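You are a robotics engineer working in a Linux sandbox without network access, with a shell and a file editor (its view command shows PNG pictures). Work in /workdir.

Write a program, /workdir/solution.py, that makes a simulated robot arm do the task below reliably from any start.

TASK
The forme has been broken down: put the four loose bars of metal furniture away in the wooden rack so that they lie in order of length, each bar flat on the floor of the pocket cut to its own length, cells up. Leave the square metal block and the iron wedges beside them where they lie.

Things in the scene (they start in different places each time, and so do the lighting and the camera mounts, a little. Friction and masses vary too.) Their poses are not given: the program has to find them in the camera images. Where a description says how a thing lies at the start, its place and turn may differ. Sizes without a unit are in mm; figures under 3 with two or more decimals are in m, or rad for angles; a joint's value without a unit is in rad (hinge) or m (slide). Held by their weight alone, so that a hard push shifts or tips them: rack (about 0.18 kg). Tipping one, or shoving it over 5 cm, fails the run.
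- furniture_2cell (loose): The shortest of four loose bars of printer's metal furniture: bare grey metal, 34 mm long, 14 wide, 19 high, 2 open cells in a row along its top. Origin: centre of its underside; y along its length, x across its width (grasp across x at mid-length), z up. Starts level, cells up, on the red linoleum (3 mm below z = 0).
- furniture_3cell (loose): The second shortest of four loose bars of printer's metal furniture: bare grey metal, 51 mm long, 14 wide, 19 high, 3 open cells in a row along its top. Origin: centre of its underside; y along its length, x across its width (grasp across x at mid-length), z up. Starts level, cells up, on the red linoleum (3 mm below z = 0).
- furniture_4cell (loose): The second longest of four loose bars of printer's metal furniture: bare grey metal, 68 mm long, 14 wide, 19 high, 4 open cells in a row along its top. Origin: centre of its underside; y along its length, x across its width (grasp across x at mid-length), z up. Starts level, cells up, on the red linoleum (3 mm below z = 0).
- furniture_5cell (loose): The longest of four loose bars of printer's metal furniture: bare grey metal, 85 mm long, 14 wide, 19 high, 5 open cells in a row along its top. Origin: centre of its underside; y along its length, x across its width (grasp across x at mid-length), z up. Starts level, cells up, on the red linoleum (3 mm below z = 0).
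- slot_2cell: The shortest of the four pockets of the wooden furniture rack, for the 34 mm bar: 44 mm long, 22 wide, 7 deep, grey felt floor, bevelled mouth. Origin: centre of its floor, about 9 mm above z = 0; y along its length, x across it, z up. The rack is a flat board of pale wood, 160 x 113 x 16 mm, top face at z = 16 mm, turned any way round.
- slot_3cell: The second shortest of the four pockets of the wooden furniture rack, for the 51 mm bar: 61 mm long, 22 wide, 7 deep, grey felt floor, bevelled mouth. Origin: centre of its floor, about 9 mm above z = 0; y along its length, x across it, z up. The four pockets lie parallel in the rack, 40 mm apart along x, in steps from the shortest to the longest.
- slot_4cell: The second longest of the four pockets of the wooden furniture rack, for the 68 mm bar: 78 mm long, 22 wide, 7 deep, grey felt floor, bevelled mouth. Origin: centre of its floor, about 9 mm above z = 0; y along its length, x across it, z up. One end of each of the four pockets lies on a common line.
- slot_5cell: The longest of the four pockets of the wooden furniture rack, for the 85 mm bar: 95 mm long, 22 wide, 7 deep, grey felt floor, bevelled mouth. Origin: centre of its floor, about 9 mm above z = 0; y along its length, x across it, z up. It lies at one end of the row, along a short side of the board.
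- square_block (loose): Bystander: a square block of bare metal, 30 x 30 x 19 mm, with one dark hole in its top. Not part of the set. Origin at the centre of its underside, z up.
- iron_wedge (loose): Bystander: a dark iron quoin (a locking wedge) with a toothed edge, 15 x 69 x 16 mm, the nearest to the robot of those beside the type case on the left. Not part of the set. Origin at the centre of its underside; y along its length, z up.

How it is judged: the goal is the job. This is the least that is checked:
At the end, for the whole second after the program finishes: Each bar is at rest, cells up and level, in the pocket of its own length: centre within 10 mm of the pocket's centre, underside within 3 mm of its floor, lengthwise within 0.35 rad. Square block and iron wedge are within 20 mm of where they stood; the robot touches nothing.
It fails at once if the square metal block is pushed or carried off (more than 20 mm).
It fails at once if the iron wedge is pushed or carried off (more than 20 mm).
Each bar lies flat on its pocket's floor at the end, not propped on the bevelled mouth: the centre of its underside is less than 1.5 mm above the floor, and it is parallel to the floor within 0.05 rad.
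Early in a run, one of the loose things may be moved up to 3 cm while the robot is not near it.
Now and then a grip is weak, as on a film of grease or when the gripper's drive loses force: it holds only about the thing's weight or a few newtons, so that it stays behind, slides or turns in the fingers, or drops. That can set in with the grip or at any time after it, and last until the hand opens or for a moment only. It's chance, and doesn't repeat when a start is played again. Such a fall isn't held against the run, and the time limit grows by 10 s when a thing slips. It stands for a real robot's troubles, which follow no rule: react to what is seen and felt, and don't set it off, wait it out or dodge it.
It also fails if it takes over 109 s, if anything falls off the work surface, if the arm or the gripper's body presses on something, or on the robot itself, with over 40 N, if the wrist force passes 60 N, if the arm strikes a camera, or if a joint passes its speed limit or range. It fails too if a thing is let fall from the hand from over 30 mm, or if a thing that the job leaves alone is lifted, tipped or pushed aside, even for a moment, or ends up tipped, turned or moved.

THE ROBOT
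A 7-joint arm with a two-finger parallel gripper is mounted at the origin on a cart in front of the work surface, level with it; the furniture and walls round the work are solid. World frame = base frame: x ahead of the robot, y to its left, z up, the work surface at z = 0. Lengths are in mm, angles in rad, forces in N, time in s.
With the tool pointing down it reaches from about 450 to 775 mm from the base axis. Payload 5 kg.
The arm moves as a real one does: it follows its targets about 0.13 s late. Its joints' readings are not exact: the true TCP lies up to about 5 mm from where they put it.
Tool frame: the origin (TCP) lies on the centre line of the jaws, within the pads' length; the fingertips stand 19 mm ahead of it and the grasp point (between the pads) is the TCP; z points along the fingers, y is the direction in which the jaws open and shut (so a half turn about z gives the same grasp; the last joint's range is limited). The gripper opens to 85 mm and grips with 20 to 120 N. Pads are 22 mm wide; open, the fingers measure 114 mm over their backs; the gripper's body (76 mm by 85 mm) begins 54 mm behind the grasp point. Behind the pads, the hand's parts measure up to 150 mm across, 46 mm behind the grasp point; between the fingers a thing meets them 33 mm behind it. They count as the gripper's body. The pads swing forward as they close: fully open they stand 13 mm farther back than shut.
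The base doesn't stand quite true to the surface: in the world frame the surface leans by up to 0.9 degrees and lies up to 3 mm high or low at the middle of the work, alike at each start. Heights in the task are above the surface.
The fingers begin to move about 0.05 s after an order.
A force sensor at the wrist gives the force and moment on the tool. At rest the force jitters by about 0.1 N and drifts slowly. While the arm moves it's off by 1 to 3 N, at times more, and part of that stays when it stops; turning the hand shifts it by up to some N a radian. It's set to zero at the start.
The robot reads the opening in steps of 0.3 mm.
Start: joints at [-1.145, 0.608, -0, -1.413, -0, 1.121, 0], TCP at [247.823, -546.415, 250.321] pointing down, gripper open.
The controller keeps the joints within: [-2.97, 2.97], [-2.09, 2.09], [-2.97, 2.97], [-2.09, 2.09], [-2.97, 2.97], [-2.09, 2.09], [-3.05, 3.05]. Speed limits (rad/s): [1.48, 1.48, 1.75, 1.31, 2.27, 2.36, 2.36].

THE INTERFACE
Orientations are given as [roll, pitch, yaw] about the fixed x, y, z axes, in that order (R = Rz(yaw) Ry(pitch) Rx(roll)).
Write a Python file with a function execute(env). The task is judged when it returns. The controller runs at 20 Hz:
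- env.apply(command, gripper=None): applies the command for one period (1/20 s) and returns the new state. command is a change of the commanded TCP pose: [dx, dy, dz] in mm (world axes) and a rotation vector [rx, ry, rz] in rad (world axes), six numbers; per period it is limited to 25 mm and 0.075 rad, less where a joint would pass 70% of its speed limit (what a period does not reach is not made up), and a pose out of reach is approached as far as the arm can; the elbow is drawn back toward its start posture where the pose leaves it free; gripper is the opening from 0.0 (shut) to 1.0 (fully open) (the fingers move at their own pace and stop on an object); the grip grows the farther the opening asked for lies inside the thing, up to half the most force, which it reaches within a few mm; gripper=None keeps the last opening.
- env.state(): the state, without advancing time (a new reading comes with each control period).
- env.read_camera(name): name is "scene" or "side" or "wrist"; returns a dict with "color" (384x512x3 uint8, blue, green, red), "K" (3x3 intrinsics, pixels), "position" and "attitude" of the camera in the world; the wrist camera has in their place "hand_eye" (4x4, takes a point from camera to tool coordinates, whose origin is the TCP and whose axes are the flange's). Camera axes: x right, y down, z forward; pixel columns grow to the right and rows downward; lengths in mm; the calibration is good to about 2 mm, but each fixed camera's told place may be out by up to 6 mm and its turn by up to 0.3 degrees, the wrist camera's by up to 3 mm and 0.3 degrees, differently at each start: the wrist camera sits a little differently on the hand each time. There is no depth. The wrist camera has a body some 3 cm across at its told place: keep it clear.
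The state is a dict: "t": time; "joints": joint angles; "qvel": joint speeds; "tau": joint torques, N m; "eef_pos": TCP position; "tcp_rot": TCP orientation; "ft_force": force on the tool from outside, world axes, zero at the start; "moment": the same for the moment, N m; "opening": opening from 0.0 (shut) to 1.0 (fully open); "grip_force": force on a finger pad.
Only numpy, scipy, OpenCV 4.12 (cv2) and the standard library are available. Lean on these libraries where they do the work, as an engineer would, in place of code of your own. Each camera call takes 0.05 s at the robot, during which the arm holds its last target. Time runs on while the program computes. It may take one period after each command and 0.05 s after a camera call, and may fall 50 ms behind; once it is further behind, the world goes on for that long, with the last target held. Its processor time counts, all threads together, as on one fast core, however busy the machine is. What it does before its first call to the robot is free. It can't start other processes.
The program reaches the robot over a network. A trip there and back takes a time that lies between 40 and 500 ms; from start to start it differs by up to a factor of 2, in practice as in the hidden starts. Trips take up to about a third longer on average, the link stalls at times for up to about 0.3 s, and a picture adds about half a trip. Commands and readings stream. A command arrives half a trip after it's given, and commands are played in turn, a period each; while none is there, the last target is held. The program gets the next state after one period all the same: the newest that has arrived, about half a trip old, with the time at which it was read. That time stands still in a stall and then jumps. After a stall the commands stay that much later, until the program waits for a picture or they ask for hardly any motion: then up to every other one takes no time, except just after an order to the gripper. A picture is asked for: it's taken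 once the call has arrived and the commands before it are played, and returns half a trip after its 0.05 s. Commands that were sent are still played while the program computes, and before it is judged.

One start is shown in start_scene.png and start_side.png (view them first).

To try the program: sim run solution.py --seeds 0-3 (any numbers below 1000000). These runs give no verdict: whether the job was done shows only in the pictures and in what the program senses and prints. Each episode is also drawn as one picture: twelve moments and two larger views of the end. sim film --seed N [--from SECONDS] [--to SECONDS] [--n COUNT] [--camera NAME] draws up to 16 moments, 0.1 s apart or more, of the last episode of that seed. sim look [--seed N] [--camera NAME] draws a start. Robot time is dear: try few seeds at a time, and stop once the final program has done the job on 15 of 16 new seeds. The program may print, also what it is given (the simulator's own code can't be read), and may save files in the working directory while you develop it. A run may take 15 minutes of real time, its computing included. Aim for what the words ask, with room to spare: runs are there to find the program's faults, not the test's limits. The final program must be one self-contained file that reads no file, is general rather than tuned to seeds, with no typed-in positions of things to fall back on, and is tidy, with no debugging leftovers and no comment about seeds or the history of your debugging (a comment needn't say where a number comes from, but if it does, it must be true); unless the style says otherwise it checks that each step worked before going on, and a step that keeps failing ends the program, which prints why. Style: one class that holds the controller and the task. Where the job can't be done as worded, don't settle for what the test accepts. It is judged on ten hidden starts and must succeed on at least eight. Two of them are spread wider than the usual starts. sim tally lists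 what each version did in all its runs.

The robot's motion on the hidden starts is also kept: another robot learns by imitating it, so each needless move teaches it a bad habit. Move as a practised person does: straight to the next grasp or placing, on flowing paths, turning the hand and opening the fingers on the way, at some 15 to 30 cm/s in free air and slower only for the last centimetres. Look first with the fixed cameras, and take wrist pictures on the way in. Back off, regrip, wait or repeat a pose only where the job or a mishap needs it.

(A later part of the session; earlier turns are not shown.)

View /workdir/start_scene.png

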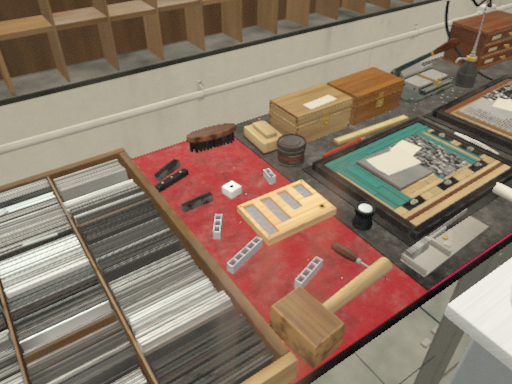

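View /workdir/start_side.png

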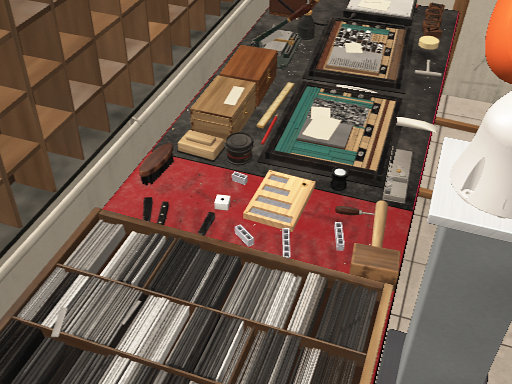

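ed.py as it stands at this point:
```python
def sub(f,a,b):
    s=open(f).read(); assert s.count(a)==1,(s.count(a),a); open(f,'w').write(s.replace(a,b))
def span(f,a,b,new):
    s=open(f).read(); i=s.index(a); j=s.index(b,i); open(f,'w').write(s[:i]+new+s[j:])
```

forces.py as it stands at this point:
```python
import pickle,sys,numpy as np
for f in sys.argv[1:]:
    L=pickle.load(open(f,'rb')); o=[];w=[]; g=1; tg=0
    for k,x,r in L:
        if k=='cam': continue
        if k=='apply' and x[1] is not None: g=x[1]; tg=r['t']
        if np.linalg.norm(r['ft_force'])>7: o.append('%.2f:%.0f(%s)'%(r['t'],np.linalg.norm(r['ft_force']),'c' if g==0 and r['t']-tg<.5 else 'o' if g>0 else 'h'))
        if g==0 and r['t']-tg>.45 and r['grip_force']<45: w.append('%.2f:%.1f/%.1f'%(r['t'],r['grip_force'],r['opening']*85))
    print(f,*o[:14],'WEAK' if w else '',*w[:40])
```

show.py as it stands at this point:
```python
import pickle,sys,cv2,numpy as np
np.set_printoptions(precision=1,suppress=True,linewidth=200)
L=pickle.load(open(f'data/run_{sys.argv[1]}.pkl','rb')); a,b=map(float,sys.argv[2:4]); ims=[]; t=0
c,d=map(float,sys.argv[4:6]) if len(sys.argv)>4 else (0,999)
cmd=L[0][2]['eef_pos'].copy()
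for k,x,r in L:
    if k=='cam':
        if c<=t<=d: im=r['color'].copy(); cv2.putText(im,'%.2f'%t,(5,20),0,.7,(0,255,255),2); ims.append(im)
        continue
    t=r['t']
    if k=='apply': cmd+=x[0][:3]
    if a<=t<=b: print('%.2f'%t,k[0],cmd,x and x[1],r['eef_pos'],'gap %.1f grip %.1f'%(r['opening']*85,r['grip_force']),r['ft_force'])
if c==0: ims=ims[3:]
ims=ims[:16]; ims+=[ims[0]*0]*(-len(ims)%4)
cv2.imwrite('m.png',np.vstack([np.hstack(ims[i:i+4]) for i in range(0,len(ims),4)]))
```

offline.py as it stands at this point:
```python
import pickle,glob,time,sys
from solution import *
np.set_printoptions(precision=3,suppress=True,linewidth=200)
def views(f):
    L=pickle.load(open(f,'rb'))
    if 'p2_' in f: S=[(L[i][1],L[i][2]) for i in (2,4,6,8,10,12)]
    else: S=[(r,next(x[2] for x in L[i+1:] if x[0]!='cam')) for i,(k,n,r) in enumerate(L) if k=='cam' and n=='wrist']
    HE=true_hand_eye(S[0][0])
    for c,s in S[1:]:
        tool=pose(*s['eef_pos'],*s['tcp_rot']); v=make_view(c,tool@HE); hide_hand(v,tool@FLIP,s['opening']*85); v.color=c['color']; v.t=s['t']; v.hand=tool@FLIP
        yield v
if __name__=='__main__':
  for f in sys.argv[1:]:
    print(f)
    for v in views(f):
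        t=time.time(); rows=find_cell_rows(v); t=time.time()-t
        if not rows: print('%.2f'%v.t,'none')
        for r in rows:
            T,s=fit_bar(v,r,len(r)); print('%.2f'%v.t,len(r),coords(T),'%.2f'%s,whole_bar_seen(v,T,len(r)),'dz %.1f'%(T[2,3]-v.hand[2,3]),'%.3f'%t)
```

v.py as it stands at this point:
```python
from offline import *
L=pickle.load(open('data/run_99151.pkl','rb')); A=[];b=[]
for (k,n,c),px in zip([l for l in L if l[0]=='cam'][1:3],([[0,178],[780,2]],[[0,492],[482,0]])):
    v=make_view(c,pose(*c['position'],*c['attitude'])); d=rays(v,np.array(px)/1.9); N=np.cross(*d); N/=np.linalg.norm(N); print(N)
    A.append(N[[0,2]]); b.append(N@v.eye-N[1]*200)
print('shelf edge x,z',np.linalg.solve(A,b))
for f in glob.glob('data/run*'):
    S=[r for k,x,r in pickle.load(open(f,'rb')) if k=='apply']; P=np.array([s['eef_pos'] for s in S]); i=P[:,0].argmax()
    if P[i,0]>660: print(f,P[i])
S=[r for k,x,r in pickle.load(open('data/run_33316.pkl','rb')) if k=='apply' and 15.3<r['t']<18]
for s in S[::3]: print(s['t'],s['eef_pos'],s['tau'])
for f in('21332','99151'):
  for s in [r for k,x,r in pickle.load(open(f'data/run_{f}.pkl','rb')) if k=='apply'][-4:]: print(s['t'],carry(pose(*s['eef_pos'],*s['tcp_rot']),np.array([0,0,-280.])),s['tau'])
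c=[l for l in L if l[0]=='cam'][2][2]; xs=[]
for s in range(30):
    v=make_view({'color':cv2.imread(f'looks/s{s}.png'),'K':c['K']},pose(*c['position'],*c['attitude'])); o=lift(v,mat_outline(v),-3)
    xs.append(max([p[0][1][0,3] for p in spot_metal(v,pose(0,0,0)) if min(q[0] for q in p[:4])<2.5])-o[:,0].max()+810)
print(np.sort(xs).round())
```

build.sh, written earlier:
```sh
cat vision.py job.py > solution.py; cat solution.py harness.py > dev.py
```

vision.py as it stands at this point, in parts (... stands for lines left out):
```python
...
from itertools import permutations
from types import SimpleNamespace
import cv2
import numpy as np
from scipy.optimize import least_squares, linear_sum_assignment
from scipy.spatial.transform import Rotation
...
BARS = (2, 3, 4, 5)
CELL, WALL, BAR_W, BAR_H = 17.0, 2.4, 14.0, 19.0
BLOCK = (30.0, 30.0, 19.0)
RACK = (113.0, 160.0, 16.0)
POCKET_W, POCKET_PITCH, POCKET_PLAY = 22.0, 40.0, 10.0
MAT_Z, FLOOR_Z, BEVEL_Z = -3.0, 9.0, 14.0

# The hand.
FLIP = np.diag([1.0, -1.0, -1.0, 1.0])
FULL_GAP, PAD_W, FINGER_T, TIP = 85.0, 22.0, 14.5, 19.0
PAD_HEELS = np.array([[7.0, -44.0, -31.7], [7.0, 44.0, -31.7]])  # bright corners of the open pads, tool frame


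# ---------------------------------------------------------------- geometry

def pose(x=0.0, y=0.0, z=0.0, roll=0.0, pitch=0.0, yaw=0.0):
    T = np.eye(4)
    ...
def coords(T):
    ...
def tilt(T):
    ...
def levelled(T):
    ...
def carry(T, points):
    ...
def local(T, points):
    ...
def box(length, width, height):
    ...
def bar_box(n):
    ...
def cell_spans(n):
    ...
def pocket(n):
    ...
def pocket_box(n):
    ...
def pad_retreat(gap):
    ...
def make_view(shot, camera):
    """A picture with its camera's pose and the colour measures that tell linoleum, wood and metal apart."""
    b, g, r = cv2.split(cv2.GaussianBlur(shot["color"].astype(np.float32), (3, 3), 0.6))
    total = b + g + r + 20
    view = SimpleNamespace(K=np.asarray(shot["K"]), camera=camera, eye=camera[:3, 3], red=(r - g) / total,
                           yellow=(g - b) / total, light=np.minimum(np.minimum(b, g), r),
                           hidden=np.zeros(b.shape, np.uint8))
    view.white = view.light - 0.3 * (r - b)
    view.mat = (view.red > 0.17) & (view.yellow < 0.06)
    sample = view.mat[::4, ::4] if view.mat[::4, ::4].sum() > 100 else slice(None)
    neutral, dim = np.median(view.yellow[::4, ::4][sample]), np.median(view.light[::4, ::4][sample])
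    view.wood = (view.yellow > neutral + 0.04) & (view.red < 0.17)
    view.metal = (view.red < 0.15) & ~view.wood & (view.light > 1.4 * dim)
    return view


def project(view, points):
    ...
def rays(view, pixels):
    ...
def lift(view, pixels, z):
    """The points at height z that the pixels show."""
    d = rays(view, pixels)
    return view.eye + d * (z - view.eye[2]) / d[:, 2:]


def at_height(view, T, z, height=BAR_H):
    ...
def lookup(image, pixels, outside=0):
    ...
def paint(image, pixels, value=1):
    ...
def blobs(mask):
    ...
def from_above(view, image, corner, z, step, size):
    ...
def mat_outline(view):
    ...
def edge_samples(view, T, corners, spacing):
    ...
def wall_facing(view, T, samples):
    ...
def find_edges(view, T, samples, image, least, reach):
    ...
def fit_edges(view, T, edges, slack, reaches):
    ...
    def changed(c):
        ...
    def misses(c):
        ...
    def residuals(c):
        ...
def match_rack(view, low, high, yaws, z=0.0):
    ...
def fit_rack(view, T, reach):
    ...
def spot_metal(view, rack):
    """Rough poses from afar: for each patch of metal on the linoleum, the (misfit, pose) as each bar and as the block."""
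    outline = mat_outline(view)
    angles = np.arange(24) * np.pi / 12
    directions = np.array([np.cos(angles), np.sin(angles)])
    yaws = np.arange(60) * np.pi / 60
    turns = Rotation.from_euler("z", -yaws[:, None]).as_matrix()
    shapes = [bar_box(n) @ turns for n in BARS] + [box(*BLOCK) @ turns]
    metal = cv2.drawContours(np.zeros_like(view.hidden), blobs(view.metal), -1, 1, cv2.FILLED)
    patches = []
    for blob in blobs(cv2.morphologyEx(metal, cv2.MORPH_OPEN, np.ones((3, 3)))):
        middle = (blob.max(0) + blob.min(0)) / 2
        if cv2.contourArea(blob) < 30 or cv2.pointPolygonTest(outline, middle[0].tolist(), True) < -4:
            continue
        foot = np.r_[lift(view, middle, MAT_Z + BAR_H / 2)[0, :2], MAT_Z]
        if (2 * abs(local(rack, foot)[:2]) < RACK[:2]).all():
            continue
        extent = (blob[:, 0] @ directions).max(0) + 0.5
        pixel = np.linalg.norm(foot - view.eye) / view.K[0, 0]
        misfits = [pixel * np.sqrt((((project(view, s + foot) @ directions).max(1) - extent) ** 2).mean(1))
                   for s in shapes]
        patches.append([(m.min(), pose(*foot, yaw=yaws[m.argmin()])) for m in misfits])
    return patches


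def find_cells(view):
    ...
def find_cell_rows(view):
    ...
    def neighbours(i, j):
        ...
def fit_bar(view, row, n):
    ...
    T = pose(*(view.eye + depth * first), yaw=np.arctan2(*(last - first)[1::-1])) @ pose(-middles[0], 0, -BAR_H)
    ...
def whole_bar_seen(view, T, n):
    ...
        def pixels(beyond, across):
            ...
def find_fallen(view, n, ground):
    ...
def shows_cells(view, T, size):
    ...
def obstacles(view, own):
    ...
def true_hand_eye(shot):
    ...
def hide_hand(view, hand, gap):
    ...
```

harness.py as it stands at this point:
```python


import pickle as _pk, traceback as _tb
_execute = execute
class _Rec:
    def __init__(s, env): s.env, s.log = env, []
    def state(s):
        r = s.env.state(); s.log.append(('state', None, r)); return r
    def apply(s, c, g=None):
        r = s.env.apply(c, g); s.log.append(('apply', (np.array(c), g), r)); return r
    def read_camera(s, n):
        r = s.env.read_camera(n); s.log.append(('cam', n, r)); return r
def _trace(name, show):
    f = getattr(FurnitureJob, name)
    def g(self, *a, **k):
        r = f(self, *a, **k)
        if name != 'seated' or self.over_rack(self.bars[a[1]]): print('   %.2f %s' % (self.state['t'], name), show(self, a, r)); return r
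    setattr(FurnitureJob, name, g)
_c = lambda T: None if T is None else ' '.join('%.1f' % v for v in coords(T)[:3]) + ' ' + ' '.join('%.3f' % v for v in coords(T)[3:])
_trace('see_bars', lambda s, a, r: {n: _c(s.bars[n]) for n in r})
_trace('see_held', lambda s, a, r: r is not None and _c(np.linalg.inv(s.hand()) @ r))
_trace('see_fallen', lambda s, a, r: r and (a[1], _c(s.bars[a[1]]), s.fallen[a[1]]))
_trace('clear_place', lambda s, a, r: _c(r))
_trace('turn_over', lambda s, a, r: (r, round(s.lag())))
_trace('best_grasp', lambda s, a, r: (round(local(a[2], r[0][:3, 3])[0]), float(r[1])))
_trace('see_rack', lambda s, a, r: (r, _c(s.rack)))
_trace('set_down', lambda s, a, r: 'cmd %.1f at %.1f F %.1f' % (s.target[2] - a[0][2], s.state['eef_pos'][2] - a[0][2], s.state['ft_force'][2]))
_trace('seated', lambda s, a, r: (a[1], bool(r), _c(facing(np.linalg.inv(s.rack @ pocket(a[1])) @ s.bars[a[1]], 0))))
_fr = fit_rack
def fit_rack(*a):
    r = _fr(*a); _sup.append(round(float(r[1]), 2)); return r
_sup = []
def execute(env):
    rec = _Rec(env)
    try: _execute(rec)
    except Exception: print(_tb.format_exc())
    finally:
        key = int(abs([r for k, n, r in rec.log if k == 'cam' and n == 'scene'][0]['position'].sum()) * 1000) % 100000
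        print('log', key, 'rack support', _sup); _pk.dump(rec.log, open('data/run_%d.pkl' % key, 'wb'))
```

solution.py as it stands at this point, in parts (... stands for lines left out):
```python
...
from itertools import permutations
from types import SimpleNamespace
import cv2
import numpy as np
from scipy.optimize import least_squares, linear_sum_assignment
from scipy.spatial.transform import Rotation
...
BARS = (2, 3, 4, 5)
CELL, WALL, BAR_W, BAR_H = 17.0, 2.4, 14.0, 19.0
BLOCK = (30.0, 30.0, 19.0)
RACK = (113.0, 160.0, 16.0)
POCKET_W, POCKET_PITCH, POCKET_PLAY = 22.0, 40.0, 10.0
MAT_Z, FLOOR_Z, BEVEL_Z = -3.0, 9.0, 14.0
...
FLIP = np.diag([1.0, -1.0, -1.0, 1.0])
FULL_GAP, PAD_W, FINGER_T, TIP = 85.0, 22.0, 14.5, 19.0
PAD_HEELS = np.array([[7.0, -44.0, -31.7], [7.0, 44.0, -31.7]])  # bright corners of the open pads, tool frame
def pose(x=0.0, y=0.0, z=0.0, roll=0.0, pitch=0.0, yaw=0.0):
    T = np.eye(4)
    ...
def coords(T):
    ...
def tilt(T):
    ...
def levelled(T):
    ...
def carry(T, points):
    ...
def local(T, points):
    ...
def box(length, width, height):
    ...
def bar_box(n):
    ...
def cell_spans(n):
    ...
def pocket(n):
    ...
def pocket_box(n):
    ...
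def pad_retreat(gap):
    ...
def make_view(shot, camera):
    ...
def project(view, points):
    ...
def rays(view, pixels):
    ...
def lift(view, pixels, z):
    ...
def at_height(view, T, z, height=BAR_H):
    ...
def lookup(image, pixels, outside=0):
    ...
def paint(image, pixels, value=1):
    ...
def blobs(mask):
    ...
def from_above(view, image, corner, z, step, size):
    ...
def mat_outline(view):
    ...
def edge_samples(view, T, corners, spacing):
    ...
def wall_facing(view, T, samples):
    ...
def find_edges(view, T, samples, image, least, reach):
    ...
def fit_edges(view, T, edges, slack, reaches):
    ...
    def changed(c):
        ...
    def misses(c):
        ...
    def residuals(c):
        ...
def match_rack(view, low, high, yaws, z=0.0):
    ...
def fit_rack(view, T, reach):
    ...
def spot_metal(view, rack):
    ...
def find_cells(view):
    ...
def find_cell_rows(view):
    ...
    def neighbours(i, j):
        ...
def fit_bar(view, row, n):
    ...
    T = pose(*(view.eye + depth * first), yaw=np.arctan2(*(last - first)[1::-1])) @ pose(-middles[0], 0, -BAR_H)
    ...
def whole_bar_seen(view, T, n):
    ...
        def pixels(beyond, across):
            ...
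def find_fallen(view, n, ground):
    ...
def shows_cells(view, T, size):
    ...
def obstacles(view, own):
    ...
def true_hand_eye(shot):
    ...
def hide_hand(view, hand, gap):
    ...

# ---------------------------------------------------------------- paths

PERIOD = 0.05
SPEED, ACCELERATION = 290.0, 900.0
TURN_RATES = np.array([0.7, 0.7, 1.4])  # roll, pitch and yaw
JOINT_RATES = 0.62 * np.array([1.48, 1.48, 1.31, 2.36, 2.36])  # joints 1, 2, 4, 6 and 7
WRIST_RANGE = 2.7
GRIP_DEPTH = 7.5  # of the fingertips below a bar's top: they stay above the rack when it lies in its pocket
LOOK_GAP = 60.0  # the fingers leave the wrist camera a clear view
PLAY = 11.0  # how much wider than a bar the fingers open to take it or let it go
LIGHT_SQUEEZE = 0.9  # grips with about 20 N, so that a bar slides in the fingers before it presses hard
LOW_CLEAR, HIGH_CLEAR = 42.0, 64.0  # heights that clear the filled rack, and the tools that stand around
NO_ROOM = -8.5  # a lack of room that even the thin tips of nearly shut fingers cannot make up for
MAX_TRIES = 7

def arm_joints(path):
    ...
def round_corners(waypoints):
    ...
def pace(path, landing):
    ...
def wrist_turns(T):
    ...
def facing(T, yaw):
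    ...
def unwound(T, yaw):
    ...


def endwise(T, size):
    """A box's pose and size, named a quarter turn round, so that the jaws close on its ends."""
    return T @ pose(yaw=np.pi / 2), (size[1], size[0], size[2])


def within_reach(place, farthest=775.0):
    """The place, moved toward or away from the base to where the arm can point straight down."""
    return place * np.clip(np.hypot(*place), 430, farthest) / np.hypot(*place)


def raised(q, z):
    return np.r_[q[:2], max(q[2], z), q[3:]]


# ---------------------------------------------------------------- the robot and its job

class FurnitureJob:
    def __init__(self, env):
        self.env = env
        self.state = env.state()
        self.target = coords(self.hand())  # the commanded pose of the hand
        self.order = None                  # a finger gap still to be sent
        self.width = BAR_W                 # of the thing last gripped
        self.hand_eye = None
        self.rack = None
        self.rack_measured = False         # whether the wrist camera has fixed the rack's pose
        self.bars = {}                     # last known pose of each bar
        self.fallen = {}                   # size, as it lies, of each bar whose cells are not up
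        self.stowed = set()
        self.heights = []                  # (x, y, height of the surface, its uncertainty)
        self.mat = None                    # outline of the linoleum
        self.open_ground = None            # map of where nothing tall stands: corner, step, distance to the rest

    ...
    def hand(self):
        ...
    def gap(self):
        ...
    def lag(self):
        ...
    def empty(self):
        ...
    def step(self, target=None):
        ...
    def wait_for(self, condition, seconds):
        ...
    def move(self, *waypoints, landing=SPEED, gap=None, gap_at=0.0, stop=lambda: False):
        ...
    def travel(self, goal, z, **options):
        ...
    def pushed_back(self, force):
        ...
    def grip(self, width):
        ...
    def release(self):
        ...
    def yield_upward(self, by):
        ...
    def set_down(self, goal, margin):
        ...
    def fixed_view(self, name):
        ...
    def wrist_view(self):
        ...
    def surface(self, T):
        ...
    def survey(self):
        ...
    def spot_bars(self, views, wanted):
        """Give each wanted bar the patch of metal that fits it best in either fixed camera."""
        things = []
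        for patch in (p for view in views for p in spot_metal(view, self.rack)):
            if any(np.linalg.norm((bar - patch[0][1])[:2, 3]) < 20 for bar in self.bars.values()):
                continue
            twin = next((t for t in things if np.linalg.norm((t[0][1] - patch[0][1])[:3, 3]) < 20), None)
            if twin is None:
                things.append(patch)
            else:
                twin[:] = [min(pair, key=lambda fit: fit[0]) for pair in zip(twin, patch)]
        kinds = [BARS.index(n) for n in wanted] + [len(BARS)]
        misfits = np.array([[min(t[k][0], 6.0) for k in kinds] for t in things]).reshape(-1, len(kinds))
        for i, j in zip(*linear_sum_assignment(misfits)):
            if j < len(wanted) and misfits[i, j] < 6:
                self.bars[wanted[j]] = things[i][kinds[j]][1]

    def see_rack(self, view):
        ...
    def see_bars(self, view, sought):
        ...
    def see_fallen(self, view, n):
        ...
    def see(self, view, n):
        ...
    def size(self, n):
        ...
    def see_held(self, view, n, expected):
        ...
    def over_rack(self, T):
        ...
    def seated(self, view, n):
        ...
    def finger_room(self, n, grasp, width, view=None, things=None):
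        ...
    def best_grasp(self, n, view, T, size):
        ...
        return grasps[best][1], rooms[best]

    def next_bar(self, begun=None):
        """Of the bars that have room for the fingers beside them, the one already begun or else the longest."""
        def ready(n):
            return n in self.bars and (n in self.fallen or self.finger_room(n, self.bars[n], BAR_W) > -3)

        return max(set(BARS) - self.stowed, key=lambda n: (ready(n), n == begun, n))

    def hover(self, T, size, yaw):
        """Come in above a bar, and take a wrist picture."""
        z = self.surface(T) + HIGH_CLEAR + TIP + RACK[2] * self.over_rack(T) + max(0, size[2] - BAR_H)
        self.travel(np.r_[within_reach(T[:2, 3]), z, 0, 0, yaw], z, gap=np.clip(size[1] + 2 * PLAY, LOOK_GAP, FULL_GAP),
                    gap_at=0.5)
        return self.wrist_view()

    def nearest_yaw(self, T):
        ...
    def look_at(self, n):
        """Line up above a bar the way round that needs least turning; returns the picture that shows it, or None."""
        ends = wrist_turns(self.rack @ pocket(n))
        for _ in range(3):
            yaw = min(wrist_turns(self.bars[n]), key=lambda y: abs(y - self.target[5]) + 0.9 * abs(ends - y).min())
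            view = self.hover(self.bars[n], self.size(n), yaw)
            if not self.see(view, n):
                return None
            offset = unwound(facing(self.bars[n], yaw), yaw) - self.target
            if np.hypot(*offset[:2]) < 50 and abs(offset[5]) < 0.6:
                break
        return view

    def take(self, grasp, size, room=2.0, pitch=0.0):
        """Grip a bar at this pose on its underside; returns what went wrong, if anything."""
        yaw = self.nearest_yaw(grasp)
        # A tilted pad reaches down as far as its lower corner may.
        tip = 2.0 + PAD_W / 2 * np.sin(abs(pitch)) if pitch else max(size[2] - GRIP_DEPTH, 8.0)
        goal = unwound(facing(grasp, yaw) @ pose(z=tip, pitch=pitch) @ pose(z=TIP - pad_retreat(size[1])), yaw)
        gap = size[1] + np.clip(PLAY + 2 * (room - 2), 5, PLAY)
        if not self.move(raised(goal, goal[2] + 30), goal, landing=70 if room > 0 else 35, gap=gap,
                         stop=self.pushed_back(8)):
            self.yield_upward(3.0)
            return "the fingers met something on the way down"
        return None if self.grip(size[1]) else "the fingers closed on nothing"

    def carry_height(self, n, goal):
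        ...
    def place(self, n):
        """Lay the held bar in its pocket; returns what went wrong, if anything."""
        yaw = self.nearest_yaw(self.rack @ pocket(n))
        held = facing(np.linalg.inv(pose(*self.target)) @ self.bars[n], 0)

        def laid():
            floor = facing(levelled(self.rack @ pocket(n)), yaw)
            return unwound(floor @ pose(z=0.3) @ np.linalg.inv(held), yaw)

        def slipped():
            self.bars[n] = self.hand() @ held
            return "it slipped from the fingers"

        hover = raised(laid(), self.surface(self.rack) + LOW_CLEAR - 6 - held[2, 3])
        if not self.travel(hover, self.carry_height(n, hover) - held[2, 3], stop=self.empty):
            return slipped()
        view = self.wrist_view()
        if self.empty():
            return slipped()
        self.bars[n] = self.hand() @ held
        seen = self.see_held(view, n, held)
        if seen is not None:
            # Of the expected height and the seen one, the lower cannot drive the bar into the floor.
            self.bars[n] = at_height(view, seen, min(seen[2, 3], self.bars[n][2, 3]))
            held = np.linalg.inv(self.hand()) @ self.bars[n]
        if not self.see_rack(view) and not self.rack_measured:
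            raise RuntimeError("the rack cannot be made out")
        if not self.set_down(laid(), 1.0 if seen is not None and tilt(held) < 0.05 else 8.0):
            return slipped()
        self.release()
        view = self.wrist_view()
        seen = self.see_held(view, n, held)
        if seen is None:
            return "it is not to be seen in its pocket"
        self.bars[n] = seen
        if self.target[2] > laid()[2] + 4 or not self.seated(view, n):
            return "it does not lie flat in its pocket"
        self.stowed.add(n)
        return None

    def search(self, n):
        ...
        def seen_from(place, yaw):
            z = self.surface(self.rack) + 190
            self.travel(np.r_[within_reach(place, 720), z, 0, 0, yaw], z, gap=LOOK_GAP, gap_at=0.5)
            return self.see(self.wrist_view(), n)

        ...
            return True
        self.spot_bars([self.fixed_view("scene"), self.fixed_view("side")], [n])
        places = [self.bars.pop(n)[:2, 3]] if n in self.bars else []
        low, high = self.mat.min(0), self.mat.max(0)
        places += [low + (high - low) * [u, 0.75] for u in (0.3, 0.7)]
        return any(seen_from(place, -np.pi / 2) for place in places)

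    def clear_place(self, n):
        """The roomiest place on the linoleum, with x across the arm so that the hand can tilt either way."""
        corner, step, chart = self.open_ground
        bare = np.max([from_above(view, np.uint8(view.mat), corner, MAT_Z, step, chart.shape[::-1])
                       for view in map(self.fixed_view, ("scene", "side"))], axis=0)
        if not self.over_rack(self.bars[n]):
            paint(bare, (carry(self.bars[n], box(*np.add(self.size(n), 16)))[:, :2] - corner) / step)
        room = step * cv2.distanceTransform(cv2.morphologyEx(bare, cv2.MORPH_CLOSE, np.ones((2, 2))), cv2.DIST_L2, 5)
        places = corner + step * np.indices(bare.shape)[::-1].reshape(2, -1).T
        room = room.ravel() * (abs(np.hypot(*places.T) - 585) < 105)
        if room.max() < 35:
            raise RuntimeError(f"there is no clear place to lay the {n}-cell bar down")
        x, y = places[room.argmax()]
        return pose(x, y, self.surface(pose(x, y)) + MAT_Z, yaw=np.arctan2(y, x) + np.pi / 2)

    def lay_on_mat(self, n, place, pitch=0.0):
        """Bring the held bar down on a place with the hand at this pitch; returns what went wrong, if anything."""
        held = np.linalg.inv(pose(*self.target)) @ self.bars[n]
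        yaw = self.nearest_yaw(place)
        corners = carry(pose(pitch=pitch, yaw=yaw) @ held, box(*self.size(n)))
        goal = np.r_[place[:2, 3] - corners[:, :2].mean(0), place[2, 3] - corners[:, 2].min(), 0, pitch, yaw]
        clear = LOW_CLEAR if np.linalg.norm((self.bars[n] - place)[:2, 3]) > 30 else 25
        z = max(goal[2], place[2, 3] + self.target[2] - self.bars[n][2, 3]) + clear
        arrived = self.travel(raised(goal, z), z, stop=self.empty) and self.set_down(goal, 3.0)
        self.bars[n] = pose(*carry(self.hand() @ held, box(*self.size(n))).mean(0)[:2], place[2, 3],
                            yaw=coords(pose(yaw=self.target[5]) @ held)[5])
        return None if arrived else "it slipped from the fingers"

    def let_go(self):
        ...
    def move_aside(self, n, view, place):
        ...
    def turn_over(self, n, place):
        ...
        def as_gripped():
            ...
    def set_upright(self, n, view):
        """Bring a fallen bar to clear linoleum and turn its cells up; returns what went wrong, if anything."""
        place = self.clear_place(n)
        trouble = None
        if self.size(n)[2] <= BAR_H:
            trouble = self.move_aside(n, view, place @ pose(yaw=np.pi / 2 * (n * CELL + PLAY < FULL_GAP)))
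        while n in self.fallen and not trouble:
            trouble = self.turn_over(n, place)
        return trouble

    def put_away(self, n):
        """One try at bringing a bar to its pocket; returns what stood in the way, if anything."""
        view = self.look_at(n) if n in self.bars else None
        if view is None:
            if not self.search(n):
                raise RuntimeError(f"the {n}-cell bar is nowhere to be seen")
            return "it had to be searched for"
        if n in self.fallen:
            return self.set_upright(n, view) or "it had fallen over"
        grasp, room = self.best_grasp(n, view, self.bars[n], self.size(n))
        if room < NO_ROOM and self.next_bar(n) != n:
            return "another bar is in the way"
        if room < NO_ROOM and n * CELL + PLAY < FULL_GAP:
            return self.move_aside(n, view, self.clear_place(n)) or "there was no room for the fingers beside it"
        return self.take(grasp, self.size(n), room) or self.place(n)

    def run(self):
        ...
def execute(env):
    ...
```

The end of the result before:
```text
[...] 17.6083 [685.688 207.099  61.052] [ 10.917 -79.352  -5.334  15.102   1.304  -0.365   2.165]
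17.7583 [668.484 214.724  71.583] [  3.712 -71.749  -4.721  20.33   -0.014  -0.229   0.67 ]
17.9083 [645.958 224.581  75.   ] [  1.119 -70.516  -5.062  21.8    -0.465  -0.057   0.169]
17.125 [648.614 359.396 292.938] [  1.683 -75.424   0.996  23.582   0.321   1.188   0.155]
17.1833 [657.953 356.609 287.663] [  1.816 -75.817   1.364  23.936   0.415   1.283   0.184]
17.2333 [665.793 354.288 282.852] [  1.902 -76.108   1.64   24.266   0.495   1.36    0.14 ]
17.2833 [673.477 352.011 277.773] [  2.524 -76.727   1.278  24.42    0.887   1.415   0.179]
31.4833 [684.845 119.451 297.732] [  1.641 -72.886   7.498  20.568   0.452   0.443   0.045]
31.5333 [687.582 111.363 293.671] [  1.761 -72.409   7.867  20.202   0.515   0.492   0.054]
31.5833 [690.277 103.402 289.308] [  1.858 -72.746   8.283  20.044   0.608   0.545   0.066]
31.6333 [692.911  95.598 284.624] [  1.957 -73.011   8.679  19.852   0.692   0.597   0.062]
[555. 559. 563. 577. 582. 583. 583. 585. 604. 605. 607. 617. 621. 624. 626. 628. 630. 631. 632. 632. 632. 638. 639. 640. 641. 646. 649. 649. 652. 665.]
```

```bash
cd /workdir; python3 - <<'E'
from ed import *
f='vision.py'
span(f,"    metal = cv2.drawContours(","        middle = (blob.max",'''    # The stricter mask parts things whose outlines run together.
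    masks = [cv2.drawContours(np.zeros_like(view.hidden), blobs(metal), -1, 1, cv2.FILLED)
             for metal in (view.metal, view.metal & (view.red < 0.08))]
    patches = []
    for blob in (b for mask in masks for b in blobs(cv2.morphologyEx(mask, cv2.MORPH_OPEN, np.ones((3, 3))))):
''')
sub(f,"        patches.append([(m.min()","        if np.min(misfits) < MAX_MISFIT:\n            patches.append([(m.min()")
sub(f,"\n# The hand.","MAX_MISFIT = 6.0  # between a thing's outline and a patch of metal seen from afar\n\n# The hand.")
f='job.py'
sub(f,"min(t[k][0], 6.0)","min(t[k][0], MAX_MISFIT)"); sub(f,"misfits[i, j] < 6:","misfits[i, j] < MAX_MISFIT:")
sub(f,"WRIST_RANGE = 2.7\n","WRIST_RANGE = 2.7\nLIMIT_X, LIMIT_Z = 717.0, 240.0  # the arm keeps out of the wall shelves' overhang, beyond this x and above this z\n")
span(f,"def within_reach(","def raised(",'''def viewpoint(place, z, yaw):
    """The upright hand above a place, or as near it as the arm's reach and the shelves allow."""
    x, y = place * np.clip(np.hypot(*place), 430, 775) / np.hypot(*place)
    bulk = 86 if z > LIMIT_Z / 2 else max(45, 68 * np.cos(yaw) + 18)  # of the hand, the flange or the camera
    return np.array([min(x, LIMIT_X - bulk), y, z, 0, 0, yaw])


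''')
sub(f,'''        self.travel(np.r_[within_reach(T[:2, 3]), z, 0, 0, yaw], z, gap=np.clip(size[1] + 2 * PLAY, LOOK_GAP, FULL_GAP),
                    gap_at=0.5)
''','''        gap = np.clip(size[1] + 2 * PLAY, LOOK_GAP, FULL_GAP)
        self.travel(viewpoint(T[:2, 3], z, yaw), z, gap=gap, gap_at=0.5)
''')
sub(f,"np.r_[within_reach(place, 720), z, 0, 0, yaw]","viewpoint(place, z, yaw)")
span(f,"            yaw = min(wrist_turns(self.bars[n]), key=lambda y:","                break\n        return view",'''            expected = self.bars[n]
            yaw = min(wrist_turns(expected), key=lambda y: abs(y - self.target[5]) + 0.9 * abs(ends - y).min())
            view = self.hover(expected, self.size(n), yaw)
            if not self.see(view, n):
                return None
            offset = coords(facing(np.linalg.inv(expected) @ self.bars[n], 0))
            if np.hypot(*offset[:2]) < 50 and abs(offset[5]) < 0.6:
''')
sub(f,'''        goal = unwound(facing(grasp, yaw) @ pose(z=tip, pitch=pitch) @ pose(z=TIP - pad_retreat(size[1])), yaw)
''','''        tips = facing(grasp, yaw) @ pose(z=tip, pitch=pitch)
        lean = max(0.0, tips[0, 3] + 45 - LIMIT_X) / LIMIT_Z  # away from the shelves
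        tips[:3, :3] = pose(pitch=-lean)[:3, :3] @ tips[:3, :3]
        goal = unwound(tips @ pose(z=TIP - pad_retreat(size[1])), yaw)
''')
sub(f,'''        held = facing(np.linalg.inv(pose(*self.target)) @ self.bars[n], 0)
''','''        # The jaws square the bar, leaving it free only in their own plane.
        held = pose(*coords(facing(np.linalg.inv(pose(*self.target)) @ self.bars[n], 0)) * [1, 0, 1, 0, 1, 0])
''')
sub(f,"tilt(held) < 0.05","tilt(seen) < 0.05")
span(f,"    def clear_place","        corner, step, chart",'''    def clear_place(self, n, swing=0.0):
        """The roomiest place on the linoleum where the wrist can swing so far either way along its x; and its room."""
''')
span(f,"        places = corner + step","    def lay_on_mat",'''        x, y = corner[:, None] + step * np.indices(bare.shape)[::-1].reshape(2, -1)
        radius = np.hypot(x, y)
        room = room.ravel() * ((470 < radius) & (radius < 690) & (x + swing * abs(y) / radius < LIMIT_X - 85))
        x, y = x[room.argmax()], y[room.argmax()]
        return pose(x, y, self.surface(pose(x, y)) + MAT_Z, yaw=np.arctan2(y, x) + np.pi / 2), room.max()

''')
span(f,"        place = self.clear_place(n)\n","        while n in self.fallen",'''        upended, short = self.size(n)[2] > BAR_H, n * CELL + PLAY < FULL_GAP
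        place, room = self.clear_place(n, 170 if short and not upended else 230)
        if room < max(40, n * CELL / 2 + 10):
            if n in self.postponed:
                raise RuntimeError(f"there is no room to turn the {n}-cell bar's cells up")
            self.postponed.add(n)
            trouble = self.move_aside(n, view, self.clear_place(n)[0]) if self.over_rack(self.bars[n]) else None
            return trouble or "it has fallen over, and must wait for room"
        trouble = None if upended else self.move_aside(n, view, place @ pose(yaw=np.pi / 2 * short))
''')
sub(f,"self.move_aside(n, view, self.clear_place(n)) or","self.move_aside(n, view, self.clear_place(n)[0]) or")
sub(f,"        self.stowed = set()\n","        self.stowed = set()\n        self.postponed = set()             # fallen bars that wait for the others to be cleared away\n")
sub(f,"(ready(n), n == begun, n)","(n not in self.postponed, ready(n), n == begun, n)")
sub('harness.py',"_trace('clear_place', lambda s, a, r: _c(r))","_trace('clear_place', lambda s, a, r: (_c(r[0]), int(r[1])))")
E
cat > tip.py <<'E'
_place = FurnitureJob.place; _up = FurnitureJob.set_upright
def _u(self, n, v): _TIP.pop(n, None); return _up(self, n, v)
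def _p(self, n):
    if _TIP.get(n):
        _TIP[n] -= 1; held = np.linalg.inv(pose(*self.target)) @ self.bars[n]; yaw = self.nearest_yaw(self.rack)
        at = lambda y: np.r_[carry(self.rack, np.array([5, y, 0]))[:2], 76, 0, 0, yaw]
        self.travel(at(90), 100); y0 = np.random.uniform(-10, 10)
        def st():
            if local(self.rack, self.target[:3])[1] < y0: self.order = 16.
        self.move(at(-75), stop=st); self.bars[n] = pose(*at(-40)) @ held; return 'THROWN'
    return _place(self, n)
FurnitureJob.place, FurnitureJob.set_upright = _p, _u
E
sh build.sh; (cat dev.py; echo "_TIP={5:3,4:3}"; cat tip.py) > exp.py; sim run exp.py --seeds 12-13 | grep -v "see_rack\|best_gr"
```

```text
seed 12: ran (55.46 s, 0.32 s of it while the program computed)
  peaks (forces smoothed over 0.04 s; joint_speed as a share of its limit): {'wrist_N': 11.76, 'joint_speed': 0.63}
  printed:
       4.64 see_bars {5: '433.9 368.3 2.1 -0.000 0.000 -2.940'}
    5-cell bar: THROWN
       8.83 see_bars {}
       8.83 see_fallen (5, '517.0 265.7 19.0 0.000 0.000 2.670', (85.0, 19.0, 14.0))
       8.83 clear_place ('428.0 344.2 2.1 0.000 0.000 2.248', 73)
       12.04 set_down cmd 0.0 at 1.1 F -0.6
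       13.18 see_fallen (5, '427.8 344.6 2.1 -0.000 0.000 2.247', (85.0, 19.0, 14.0))
       18.32 set_down cmd 0.0 at 1.1 F -0.5
       18.88 turn_over (None, 12)
       22.06 see_fallen False
       22.06 turn_over ('it does not lie as it was left', 0)
    5-cell bar: it does not lie as it was left
       22.24 see_bars {}
       22.24 see_fallen False
       23.23 see_bars {2: '327.1 356.4 2.0 0.000 0.000 2.543'}
       23.23 see_fallen (5, '239.0 255.5 16.8 0.000 0.000 1.693', (85.0, 19.0, 14.0))
    5-cell bar: it had to be searched for
       24.58 see_bars {2: '327.1 357.2 1.8 -0.000 0.000 -0.589'}
       24.58 see_fallen False
       26.37 see_bars {2: '327.5 355.3 1.8 0.000 -0.000 -0.597'}
       26.37 see_fallen False
       29.57 see_bars {2: '329.5 358.0 1.7 -0.000 0.000 2.534'}
       29.57 see_fallen (5, '429.3 346.2 1.9 -0.000 0.001 0.638', (19.0, 14.0, 85.0))
    5-cell bar: it had to be searched for
       31.80 see_bars {}
       31.80 see_fallen False
       33.00 see_bars {2: '327.9 357.3 1.7 0.000 0.000 2.545'}
       33.00 see_fallen (5, '428.2 345.5 1.9 0.001 0.002 0.667', (19.0, 14.0, 85.0))
    5-cell bar: it had to be searched for
       33.84 see_bars {}
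       33.84 see_fallen (5, '429.1 346.5 1.9 0.001 0.001 0.649', (19.0, 14.0, 85.0))
       33.84 clear_place ('400.0 268.2 1.9 0.000 0.000 2.162', 68)
       34.48 see_fallen (5, '428.3 346.1 1.9 0.001 0.001 0.642', (19.0, 14.0, 85.0))
       39.42 set_down cmd 0.0 at 1.1 F -0.2
       40.92 turn_over (None, 15)
    5-cell bar: it had fallen over
       42.09 see_bars {}
       42.09 see_fallen (5, '411.7 251.4 1.9 0.000 -0.000 2.164', (85.0, 14.0, 19.0))
       42.09 clear_place ('428.0 344.2 1.9 0.000 0.000 2.248', 73)
       45.20 set_down cmd 0.0 at 1.1 F -0.4
       46.13 see_fallen (5, '427.6 343.7 1.9 0.000 -0.000 2.248', (85.0, 14.0, 19.0))
       51.43 set_down cmd 0.0 at 1.3 F -0.3
       51.98 turn_over (None, 16)
       54.05 see_fallen False
       54.05 turn_over ('it does not lie as it was left', 0)
    5-cell bar: it does not lie as it was left
    Stopped: 7 tries at the 5-cell bar have failed
    log 21332 rack support [0.96]
seed 13: ran (91.64 s, 0.29 s of it while the program computed)
  peaks (forces smoothed over 0.04 s; joint_speed as a share of its limit): {'wrist_N': 41.24, 'joint_speed': 0.67}
  printed:
       4.24 see_bars {5: '647.5 230.8 1.2 0.000 0.000 -2.820', 2: '585.1 354.1 1.3 0.000 0.000 1.953'}
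    5-cell bar: THROWN
       8.76 see_bars {3: '446.3 348.4 1.8 -0.000 0.000 -3.101'}
       8.76 see_fallen (5, '467.0 270.7 19.8 -0.000 0.000 0.133', (85.0, 19.0, 14.0))
       8.76 clear_place ('383.4 369.4 2.0 0.000 0.000 2.338', 47)
       8.76 clear_place ('611.4 225.4 1.3 0.000 0.000 1.924', 65)
       12.83 set_down cmd 0.0 at 1.5 F -0.4
    5-cell bar: it has fallen over, and must wait for room
       15.08 see_bars {4: '332.3 346.7 2.0 -0.000 0.000 2.098', 3: '444.4 349.0 1.4 -0.000 -0.000 -3.101'}
    4-cell bar: THROWN
       19.87 see_bars {3: '446.3 348.5 1.5 -0.000 0.000 -3.101'}
       19.87 see_fallen (4, '469.9 262.8 20.6 -0.000 0.000 0.375', (68.0, 19.0, 14.0))
       19.87 clear_place ('355.4 313.4 1.8 0.000 0.000 2.294', 76)
       23.07 set_down cmd 0.0 at 7.8 F -2.1
       26.20 see_fallen (4, '354.3 313.4 1.8 0.000 0.000 0.721', (68.0, 19.0, 14.0))
       28.50 turn_over ('it slipped from the fingers', 20)
    4-cell bar: it slipped from the fingers
       31.32 see_bars {}
       31.32 see_fallen (4, '355.9 313.3 1.8 0.000 -0.000 0.713', (68.0, 19.0, 14.0))
       31.32 clear_place ('351.4 357.4 1.7 0.000 0.000 2.365', 56)
       34.34 set_down cmd 0.0 at 1.3 F -0.7
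       36.67 see_fallen (4, '350.9 358.1 1.7 0.000 0.000 0.778', (68.0, 19.0, 14.0))
       41.51 set_down cmd 2.7 at 2.1 F 7.8
       42.22 turn_over (None, 24)
    4-cell bar: it had fallen over
       45.17 see_bars {4: '353.1 356.4 2.0 -0.000 0.000 -2.338', 3: '445.6 348.9 1.7 0.000 -0.000 -3.094'}
       47.74 see_held 0.0 0.1 -31.2 0.000 0.000 -0.004
       48.44 set_down cmd 0.0 at 2.8 F -1.2
       48.80 see_held 0.3 0.4 -31.0 0.000 0.000 -0.001
       48.80 seated (4, True, '-0.7 0.3 0.0 -0.024 0.006 0.001')
       50.16 see_bars {3: '445.5 349.4 1.6 -0.000 -0.000 -3.098'}
    3-cell bar: it slipped from the fingers
       52.17 see_bars {3: '445.2 349.8 1.6 -0.000 0.000 -3.098'}
       54.38 see_held 0.2 0.0 -31.4 0.000 0.000 -0.002
       55.03 set_down cmd 0.0 at 2.7 F -0.4
       55.38 see_held 0.7 0.3 -30.7 0.000 0.000 0.002
       55.38 seated (3, True, '-0.7 0.4 0.4 -0.021 0.005 0.005')
       57.14 see_bars {2: '583.6 354.5 1.1 0.000 0.000 1.951'}
       59.88 see_held -0.9 0.2 -33.5 0.000 -0.000 -0.004
       60.48 set_down cmd 0.0 at 2.8 F -1.1
       60.84 see_held 0.1 0.2 -34.8 0.000 0.000 0.007
       60.84 seated (2, True, '-0.7 0.2 -1.3 -0.013 0.000 0.012')
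       62.67 see_bars {}
       62.67 see_fallen (5, '611.6 225.9 1.0 -0.000 0.000 1.919', (85.0, 19.0, 14.0))
       62.67 clear_place ('359.4 333.4 1.9 0.000 0.000 2.319', 79)
       66.48 set_down cmd 0.0 at 2.9 F -0.5
       68.15 see_fallen (5, '359.0 333.6 1.9 -0.000 0.000 2.321', (85.0, 19.0, 14.0))
       73.35 set_down cmd 0.0 at 1.5 F -1.1
       73.95 turn_over (None, 18)
       77.26 see_fallen (5, '359.8 334.4 1.9 0.000 0.001 0.753', (19.0, 14.0, 85.0))
       82.20 set_down cmd 0.0 at 2.0 F -1.1
       83.81 turn_over (None, 22)
    5-cell bar: it had fallen over
       85.17 see_bars {5: '345.7 348.3 2.1 -0.000 0.001 -0.824'}
       88.61 see_held -0.0 0.1 -31.8 0.000 -0.000 -0.002
       89.33 set_down cmd 0.0 at 2.7 F -1.0
       89.69 see_held 0.7 0.3 -30.6 0.000 0.000 -0.000
       89.69 seated (5, True, '-0.8 0.1 1.4 -0.002 0.002 -0.001')
    All four bars lie in their pockets.
    log 99151 rack support [0.95, 0.62, 1.0, 1.0, 0.96, 0.99, 0.99, 1.0, 0.96, 0.98]
seed 12 drawn, picture: /workdir/pics/film_29_12.png
seed 13 drawn, picture: /workdir/pics/film_29_13.png
2 run
```

```bash
cd /workdir; cp data/run_21332.pkl drop/c_21332.pkl; cp data/run_99151.pkl drop/c_99151.pkl; sed -i 's/>7: o/>18: o/; s/w\[:40\]/w[:0]/' forces.py; python3 forces.py data/run_99151.pkl; python3 show.py 99151 27.7 28.7 | cut -c1-120; cat > v.py <<'E'
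from offline import *
out=[]
for f,ts in(('21332',(22.06,31.8,34.48,54.05)),('99151',(77.26,))):
    for v in views(f'drop/c_{f}.pkl'):
        for t in ts:
          if abs(v.t-t)<.02:
            print(t,[(coords(b)[[0,1,2,5]],c) for b,c in find_fallen(v,5,13)])
            out.append(cv2.resize(v.color[130:260,200:290],None,fx=4.5,fy=4.5,interpolation=cv2.INTER_CUBIC))
cv2.imwrite('m.png',np.hstack(out))
E
python3 v.py
```

View /workdir/m.png

```text
data/run_99151.pkl 23.32:21(o) 23.38:30(o) 23.43:36(o) 23.47:39(o) 23.52:41(o) 38.37:28(c) 41.67:19(o) WEAK
27.71 a [349.5 318.8  20. ] None [349.5 318.8  23.9] gap 78.9 grip 0.0 [ 0.4  0.2 -1.2]
27.75 a [349.5 318.8  20.5] 0.0 [349.5 318.8  22.2] gap 78.9 grip 0.0 [ 0.3  0.6 -1.2]
27.81 a [349.5 318.8  20.5] None [349.5 318.7  20.9] gap 78.9 grip 0.0 [ 0.4  0.5 -0.4]
27.86 a [349.5 318.8  20.5] None [349.5 318.8  20.4] gap 78.9 grip 0.0 [ 0.   0.3 -0.4]
27.91 a [349.5 318.8  20.5] None [349.5 318.7  20.2] gap 78.9 grip 0.0 [ 0.2  0.7 -0.3]
27.96 a [349.5 318.8  20.5] None [349.5 318.8  20.2] gap 75.7 grip 0.0 [ 0.2  0.4 -0.4]
28.01 a [349.5 318.8  20.5] None [349.5 318.8  20.3] gap 68.9 grip 1.2 [-1.   1.4  1.3]
28.06 a [349.5 318.8  20.5] None [349.7 318.7  20.8] gap 65.3 grip 62.1 [-2.7  1.7 17.5]
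28.11 a [349.5 318.8  21.6] None [349.7 318.7  20.8] gap 65.3 grip 62.7 [-1.5  1.2 15.3]
28.16 a [349.5 318.8  25. ] None [349.7 318.7  20.8] gap 65.3 grip 62.8 [-1.6  1.1 15.2]
28.21 a [349.5 318.8  30.4] None [349.7 318.7  20.8] gap 65.0 grip 69.2 [ 1.1  2.1 -1.8]
28.26 a [349.5 318.8  35. ] None [349.6 318.8  20.6] gap 65.0 grip 69.4 [1.1 0.8 5. ]
28.31 a [349.7 318.6  38.4] None [349.6 318.8  20.7] gap 67.1 grip 17.8 [ 0.1  0.4 -1.6]
28.36 a [350.  318.3  40.9] None [349.5 318.8  21.7] gap 67.4 grip 3.9 [ 0.2  0.2 -1.8]
28.41 a [350.3 318.   42.4] None [349.5 318.7  24.1] gap 67.7 grip 1.7 [ 0.1  0.  -1.7]
28.46 a [350.7 317.6  43.5] None [349.5 318.7  27.8] gap 67.7 grip 0.7 [-0.2  0.4 -0.6]
28.50 a [351.  317.3  44.4] None [349.4 318.8  31. ] gap 66.2 grip 0.0 [-0.2  1.8 -0.9]
28.56 a [351.  317.3  45.5] None [349.4 318.9  35.2] gap 57.9 grip 0.0 [-1.   2.3  0.2]
28.61 a [351.  317.3  48.8] None [349.6 318.7  38. ] gap 50.5 grip 0.0 [-0.1  0.5 -0.3]
28.65 a [351.  317.3  54.3] None [349.9 318.3  39.8] gap 44.0 grip 0.0 [0.7 0.5 0.2]
22.06 []
31.8 []
34.48 [(array([428.34 , 345.633,  -0.457,   0.656]), (19.0, 14.0, 85.0))]
54.05 []
77.26 [(array([358.31 , 333.523,  -4.131,   0.729]), (19.0, 14.0, 85.0))]
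```

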